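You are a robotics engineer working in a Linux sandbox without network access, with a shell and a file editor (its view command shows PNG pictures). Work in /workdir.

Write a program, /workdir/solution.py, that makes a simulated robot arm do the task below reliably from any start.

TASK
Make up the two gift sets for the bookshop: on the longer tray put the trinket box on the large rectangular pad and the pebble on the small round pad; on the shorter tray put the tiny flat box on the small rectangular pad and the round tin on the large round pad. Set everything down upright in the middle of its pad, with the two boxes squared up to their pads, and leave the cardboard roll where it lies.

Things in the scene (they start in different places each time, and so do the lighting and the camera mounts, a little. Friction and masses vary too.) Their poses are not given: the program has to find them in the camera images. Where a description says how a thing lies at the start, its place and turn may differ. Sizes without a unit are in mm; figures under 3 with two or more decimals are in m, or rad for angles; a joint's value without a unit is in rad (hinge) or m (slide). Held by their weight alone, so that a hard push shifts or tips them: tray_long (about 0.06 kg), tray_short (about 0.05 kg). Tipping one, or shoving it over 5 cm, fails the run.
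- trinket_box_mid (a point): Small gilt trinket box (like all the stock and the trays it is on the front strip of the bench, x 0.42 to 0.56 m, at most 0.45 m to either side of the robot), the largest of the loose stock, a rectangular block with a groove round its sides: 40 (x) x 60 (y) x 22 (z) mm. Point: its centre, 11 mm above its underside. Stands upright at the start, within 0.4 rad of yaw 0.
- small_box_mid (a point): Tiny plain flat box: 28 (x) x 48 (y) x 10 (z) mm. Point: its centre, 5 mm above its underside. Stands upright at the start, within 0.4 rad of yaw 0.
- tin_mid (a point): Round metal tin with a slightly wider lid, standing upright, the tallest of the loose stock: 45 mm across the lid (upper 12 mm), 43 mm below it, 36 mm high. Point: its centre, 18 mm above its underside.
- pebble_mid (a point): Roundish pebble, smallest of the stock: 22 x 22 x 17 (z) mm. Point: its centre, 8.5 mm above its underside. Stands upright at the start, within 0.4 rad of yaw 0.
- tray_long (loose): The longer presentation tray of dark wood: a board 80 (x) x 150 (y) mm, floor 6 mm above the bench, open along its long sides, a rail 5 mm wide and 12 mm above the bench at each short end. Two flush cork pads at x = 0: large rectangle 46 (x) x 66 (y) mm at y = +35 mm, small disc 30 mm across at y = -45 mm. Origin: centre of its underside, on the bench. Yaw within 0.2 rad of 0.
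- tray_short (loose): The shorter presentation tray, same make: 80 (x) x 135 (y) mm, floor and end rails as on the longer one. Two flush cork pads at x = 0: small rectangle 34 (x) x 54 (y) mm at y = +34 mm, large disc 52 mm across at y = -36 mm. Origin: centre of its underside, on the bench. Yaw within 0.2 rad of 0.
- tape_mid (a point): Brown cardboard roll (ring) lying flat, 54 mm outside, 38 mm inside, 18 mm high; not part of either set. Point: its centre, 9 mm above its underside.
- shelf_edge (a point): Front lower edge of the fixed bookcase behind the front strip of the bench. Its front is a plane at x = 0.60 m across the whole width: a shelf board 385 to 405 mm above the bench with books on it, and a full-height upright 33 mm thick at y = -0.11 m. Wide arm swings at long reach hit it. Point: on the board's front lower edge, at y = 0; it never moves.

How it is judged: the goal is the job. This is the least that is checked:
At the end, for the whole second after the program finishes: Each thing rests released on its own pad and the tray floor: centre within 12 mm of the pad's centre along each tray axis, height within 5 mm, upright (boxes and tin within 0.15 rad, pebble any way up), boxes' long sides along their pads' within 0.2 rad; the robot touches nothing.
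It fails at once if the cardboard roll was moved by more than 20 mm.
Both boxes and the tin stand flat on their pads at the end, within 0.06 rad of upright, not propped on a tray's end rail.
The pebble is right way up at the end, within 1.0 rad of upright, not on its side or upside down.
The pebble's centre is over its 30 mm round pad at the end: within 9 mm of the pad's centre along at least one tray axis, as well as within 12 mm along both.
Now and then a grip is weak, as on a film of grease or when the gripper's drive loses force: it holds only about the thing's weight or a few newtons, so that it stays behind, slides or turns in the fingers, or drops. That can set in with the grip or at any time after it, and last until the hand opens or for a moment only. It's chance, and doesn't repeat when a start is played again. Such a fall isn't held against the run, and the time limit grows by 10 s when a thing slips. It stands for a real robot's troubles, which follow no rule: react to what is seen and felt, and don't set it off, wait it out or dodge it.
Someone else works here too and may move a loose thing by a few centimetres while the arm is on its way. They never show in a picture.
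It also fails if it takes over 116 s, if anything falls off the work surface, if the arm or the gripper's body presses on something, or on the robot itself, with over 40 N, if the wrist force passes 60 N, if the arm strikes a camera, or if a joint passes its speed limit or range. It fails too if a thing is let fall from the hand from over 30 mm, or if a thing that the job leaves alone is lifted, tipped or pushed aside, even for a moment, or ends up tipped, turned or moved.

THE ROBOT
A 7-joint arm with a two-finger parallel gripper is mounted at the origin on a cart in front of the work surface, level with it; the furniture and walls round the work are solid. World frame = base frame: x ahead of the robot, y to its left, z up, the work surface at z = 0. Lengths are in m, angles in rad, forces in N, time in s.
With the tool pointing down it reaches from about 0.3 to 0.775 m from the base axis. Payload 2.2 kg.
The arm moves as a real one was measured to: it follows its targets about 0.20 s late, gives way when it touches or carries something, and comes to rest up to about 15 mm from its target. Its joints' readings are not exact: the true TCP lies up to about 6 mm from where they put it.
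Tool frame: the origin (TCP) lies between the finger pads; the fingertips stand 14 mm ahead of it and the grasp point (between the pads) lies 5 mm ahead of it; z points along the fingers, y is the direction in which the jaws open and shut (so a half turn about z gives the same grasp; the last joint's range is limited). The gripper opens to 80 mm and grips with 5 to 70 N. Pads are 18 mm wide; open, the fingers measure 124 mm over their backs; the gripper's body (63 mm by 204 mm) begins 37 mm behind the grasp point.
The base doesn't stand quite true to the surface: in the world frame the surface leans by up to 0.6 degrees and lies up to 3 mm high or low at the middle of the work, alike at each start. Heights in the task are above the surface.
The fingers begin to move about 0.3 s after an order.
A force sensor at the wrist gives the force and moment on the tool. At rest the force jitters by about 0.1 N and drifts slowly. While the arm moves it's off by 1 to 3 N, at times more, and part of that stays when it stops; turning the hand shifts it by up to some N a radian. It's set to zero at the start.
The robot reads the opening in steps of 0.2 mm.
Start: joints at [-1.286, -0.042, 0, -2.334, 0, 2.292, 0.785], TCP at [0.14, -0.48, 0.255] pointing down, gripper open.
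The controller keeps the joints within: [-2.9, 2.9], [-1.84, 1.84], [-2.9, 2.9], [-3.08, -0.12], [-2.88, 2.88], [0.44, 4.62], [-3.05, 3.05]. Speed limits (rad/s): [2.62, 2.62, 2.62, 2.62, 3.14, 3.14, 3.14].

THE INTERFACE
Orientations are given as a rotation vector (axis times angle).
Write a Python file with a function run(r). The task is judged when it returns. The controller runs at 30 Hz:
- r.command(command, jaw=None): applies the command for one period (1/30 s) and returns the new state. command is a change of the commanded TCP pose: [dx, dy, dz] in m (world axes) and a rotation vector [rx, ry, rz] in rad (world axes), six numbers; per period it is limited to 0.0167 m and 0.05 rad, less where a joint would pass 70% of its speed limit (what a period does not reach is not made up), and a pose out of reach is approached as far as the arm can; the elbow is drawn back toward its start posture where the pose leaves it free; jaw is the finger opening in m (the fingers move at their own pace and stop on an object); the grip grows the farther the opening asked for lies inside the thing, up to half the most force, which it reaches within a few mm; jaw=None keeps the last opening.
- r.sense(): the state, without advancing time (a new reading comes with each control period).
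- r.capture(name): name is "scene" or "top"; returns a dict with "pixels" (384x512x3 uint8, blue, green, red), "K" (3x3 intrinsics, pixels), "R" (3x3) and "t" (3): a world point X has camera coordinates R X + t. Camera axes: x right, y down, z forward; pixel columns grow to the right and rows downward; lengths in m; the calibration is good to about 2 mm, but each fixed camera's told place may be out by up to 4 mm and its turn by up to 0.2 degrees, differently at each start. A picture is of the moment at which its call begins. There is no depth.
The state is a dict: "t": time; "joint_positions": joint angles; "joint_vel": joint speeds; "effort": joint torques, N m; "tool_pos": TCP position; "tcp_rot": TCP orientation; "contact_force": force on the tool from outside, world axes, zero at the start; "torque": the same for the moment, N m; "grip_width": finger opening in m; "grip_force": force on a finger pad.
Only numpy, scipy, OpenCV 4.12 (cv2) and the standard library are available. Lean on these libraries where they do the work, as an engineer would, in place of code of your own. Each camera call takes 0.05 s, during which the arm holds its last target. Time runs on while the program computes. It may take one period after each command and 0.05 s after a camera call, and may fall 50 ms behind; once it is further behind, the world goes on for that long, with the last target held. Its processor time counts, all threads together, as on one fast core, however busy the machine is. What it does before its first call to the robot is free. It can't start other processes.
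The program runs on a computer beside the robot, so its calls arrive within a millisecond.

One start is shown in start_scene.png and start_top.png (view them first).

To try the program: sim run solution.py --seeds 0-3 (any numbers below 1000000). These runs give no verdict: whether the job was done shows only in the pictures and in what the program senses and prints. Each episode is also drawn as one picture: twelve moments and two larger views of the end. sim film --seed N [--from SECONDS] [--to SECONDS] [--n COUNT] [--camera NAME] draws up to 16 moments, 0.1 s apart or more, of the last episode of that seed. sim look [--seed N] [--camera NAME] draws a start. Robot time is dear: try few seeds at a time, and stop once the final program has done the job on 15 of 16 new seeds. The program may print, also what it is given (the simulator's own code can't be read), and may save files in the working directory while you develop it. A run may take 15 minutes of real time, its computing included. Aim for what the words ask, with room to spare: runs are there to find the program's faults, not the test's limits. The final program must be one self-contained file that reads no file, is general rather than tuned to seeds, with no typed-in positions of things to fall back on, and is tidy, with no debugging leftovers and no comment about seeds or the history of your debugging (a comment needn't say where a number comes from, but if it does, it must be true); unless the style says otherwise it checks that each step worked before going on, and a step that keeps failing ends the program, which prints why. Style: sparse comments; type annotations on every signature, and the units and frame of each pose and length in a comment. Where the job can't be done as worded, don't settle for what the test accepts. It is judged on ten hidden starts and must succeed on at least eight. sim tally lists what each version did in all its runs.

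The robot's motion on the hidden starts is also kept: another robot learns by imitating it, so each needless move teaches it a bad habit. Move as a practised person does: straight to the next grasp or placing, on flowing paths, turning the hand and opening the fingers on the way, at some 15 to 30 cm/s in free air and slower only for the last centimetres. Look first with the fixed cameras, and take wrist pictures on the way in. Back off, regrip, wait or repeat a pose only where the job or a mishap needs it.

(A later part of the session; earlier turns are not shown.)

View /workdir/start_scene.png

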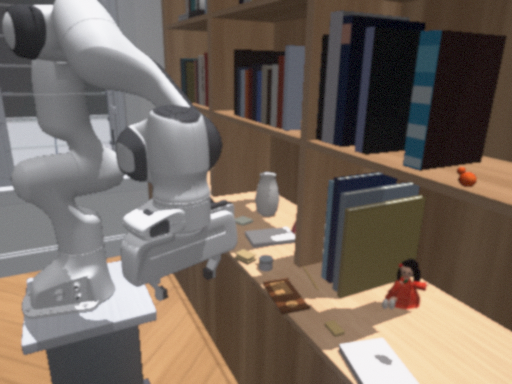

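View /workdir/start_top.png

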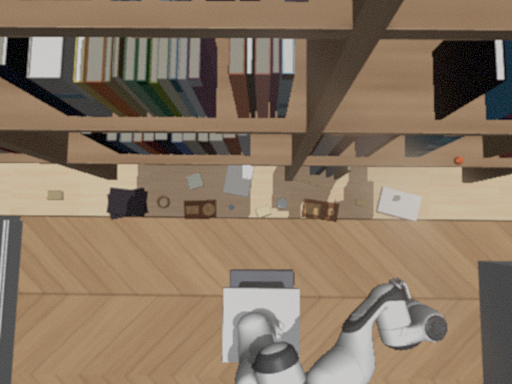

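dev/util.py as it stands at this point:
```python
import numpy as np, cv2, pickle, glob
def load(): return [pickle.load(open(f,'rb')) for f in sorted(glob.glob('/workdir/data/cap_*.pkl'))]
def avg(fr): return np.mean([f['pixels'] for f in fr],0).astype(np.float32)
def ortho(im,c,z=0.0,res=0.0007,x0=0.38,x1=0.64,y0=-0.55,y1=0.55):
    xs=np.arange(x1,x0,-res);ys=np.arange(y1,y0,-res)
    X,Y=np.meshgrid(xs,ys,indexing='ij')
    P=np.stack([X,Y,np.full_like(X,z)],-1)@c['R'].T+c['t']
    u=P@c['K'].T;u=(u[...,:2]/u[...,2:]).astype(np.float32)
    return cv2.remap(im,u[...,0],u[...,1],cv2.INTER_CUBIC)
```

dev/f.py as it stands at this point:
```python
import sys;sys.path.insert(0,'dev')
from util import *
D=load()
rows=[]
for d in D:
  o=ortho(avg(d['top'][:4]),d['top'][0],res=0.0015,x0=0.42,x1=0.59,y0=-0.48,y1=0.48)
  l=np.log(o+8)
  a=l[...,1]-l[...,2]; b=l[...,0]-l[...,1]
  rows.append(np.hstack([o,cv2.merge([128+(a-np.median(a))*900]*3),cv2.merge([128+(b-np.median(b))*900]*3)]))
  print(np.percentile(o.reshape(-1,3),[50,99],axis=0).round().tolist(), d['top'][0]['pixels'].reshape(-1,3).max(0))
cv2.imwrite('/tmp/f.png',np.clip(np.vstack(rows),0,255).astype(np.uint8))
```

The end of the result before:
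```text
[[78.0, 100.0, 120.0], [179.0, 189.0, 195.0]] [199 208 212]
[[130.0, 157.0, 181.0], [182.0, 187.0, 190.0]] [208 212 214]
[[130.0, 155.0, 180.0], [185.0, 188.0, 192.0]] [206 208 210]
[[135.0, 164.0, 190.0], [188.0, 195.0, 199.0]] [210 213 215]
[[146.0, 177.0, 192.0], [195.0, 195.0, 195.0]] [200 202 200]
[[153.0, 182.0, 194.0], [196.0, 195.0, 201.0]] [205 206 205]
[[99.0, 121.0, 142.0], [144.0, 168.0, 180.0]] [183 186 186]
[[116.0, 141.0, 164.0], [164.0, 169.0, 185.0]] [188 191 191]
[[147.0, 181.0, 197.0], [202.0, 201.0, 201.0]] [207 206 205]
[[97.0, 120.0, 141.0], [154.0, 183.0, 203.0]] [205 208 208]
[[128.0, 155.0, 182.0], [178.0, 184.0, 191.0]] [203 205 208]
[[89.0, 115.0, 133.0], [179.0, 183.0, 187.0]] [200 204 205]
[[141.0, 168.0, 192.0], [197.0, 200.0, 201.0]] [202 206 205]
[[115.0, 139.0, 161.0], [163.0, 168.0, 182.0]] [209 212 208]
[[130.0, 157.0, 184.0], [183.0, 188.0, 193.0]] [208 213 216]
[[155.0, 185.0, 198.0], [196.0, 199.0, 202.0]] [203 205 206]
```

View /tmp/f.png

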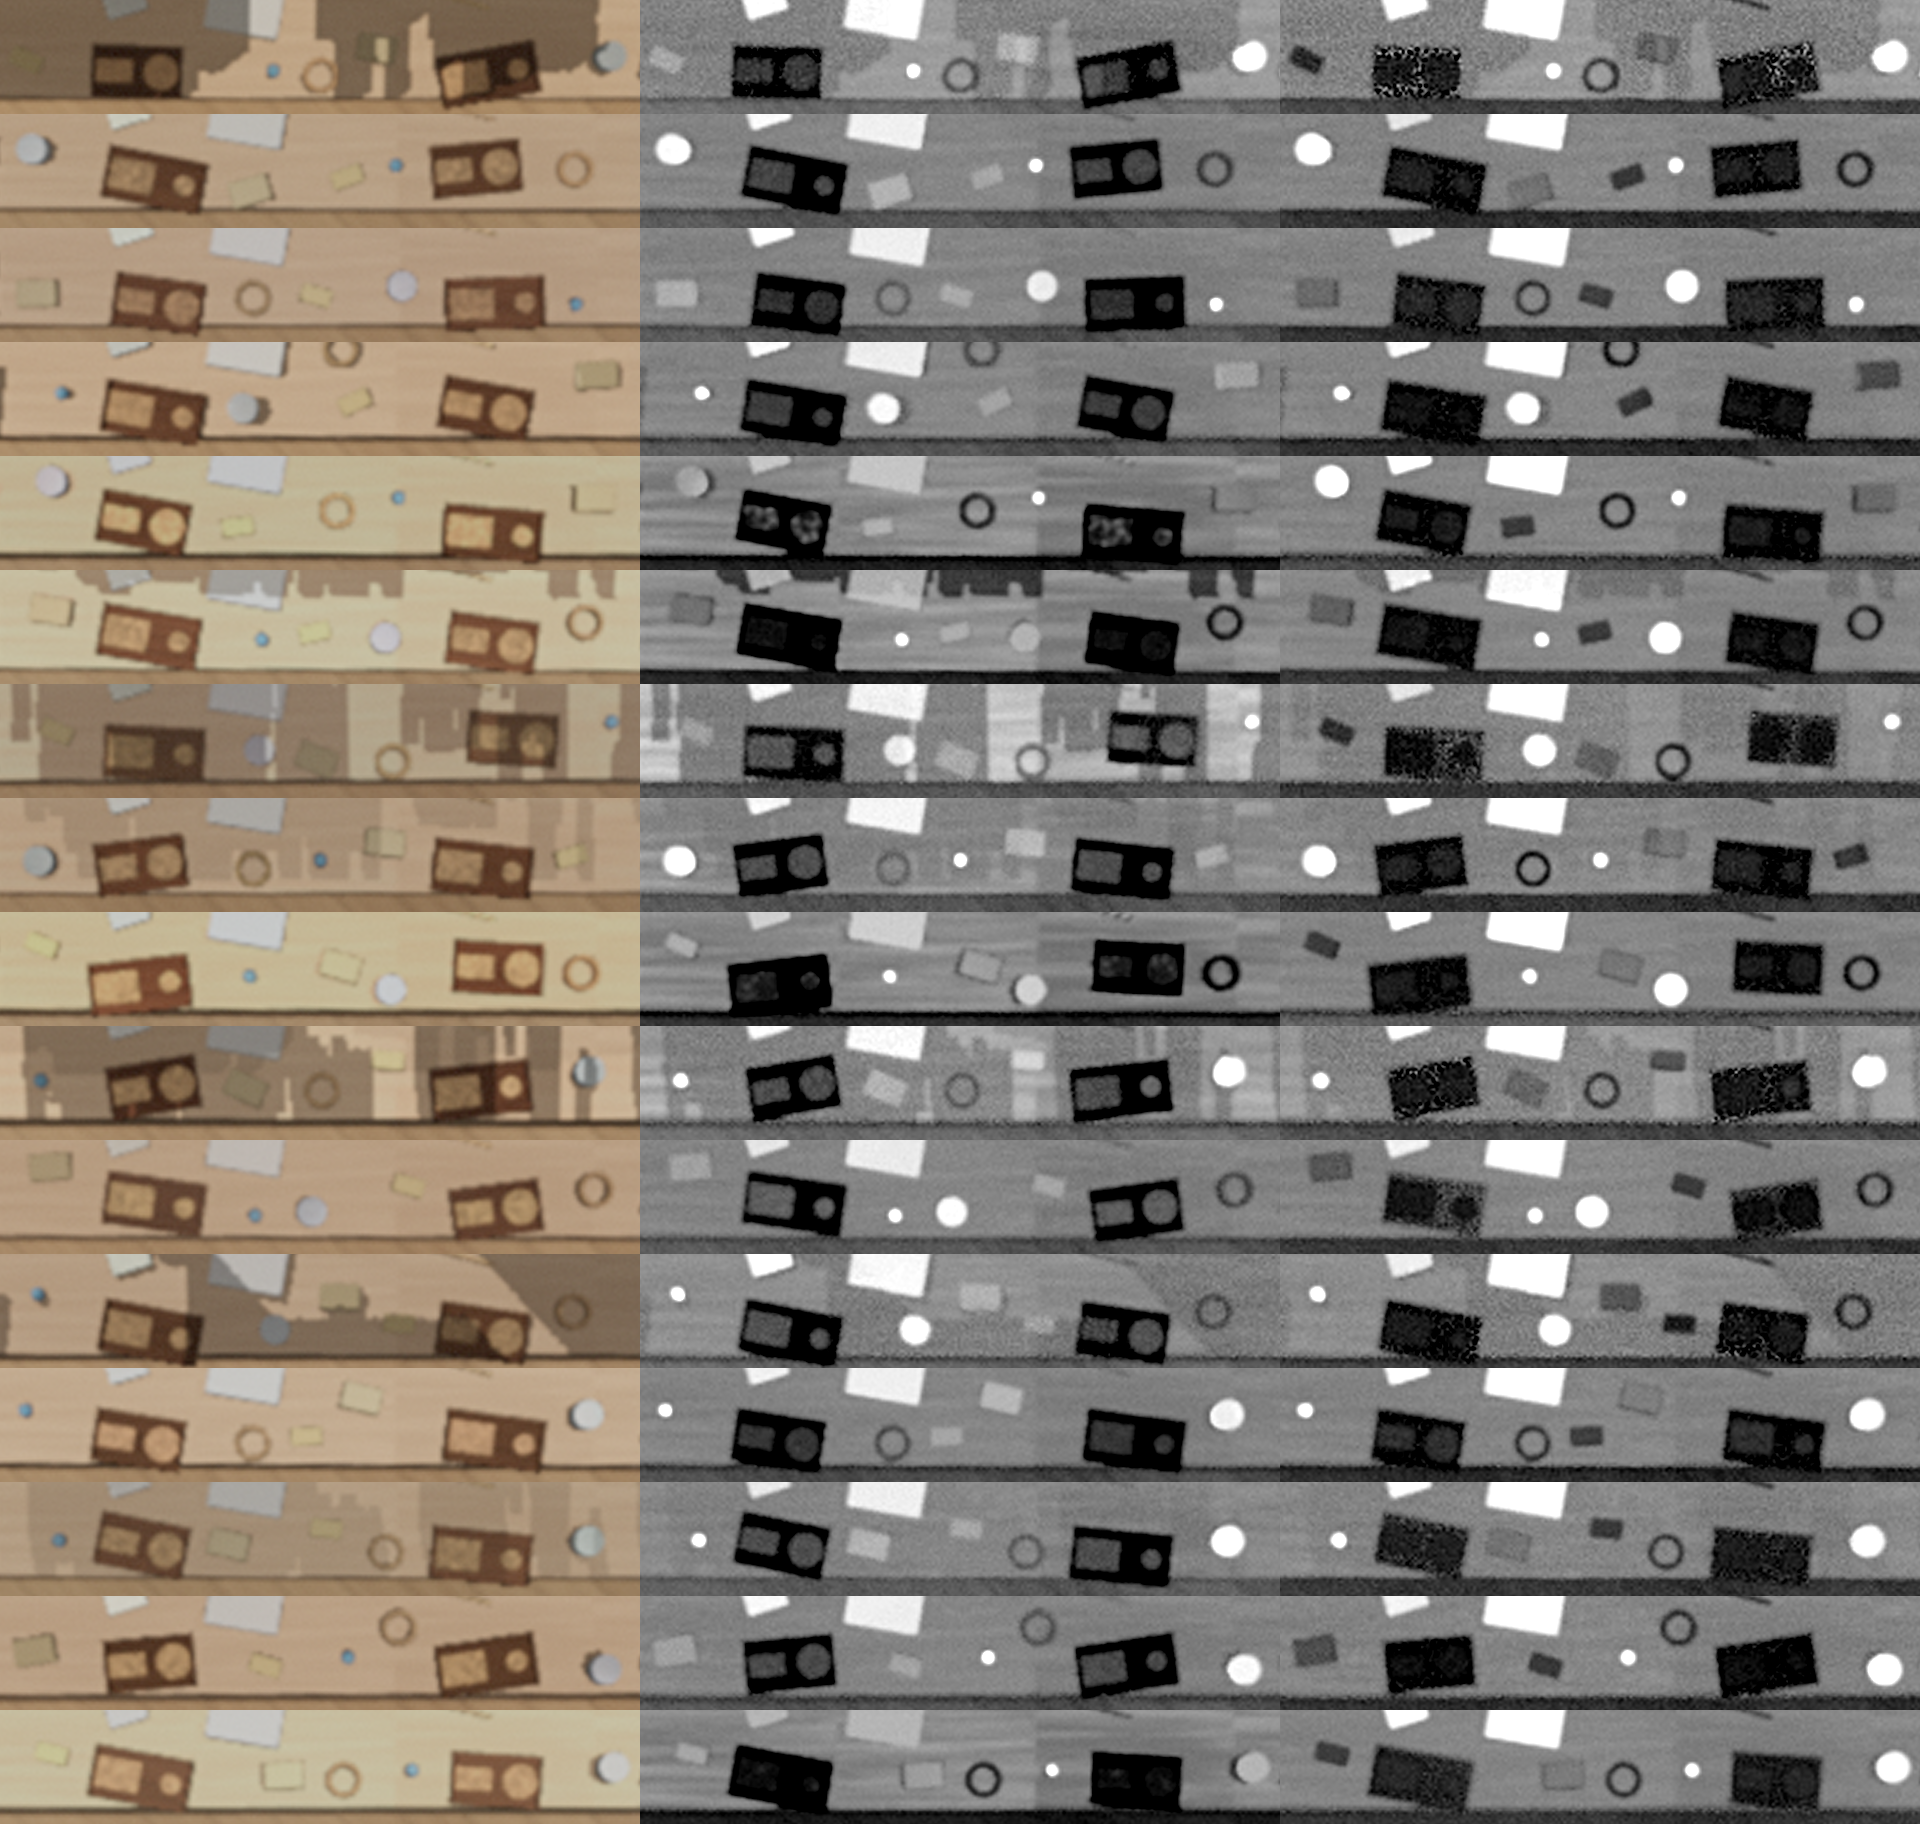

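```bash
cd /workdir; cat > dev/f.py <<'E'
import sys;sys.path.insert(0,'dev')
from util import *
D=load()
def res(im,c):
  o=ortho(im,c,res=0.004,x0=0.45,x1=0.58,y0=-0.46,y1=0.46).reshape(-1,3)
  l=np.log(np.maximum(o,0)+8); b=l[:,0]-l[:,1]; a=l[:,1]-l[:,2]; g=l[:,1]
  ok=np.abs(b-np.median(b))<0.035
  idx=np.argsort(g[ok]); ch=np.array_split(np.c_[g,a,b][ok][idx],24)
  m=np.array([np.median(x,0) for x in ch])
  L=np.log(im+8)
  return L[...,1]-L[...,2]-np.interp(L[...,1],m[:,0],m[:,1]), L[...,0]-L[...,1]-np.interp(L[...,1],m[:,0],m[:,2])
rows=[];r2=[]
for d in D:
  im=avg(d['top'][:4]);c=d['top'][0]
  a,b=res(im,c)
  O=lambda f:128+900*ortho(f.astype(np.float32),c,res=0.0015,x0=0.42,x1=0.59,y0=-0.48,y1=0.48)
  rows.append(np.hstack([O(a),O(b),O(a*.7-b)]))
  im=avg(d['scene'][:1]);L=np.log(im+8)[200:360,215:365];a=L[...,1]-L[...,2];b=L[...,0]-L[...,1]
  r2.append(cv2.resize(np.hstack([128+700*(b+.19),128+700*(a+.16)]),None,fx=1.7,fy=1.7,interpolation=cv2.INTER_CUBIC))
cv2.imwrite('/tmp/f.png',np.clip(np.vstack(rows),0,255).astype(np.uint8))
cv2.imwrite('/tmp/g.png',np.clip(np.vstack([np.hstack(r2[4*k:4*k+4]) for k in range(4)]),0,255).astype(np.uint8))
E
python3 dev/f.py
```

View /tmp/f.png

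View /tmp/g.png

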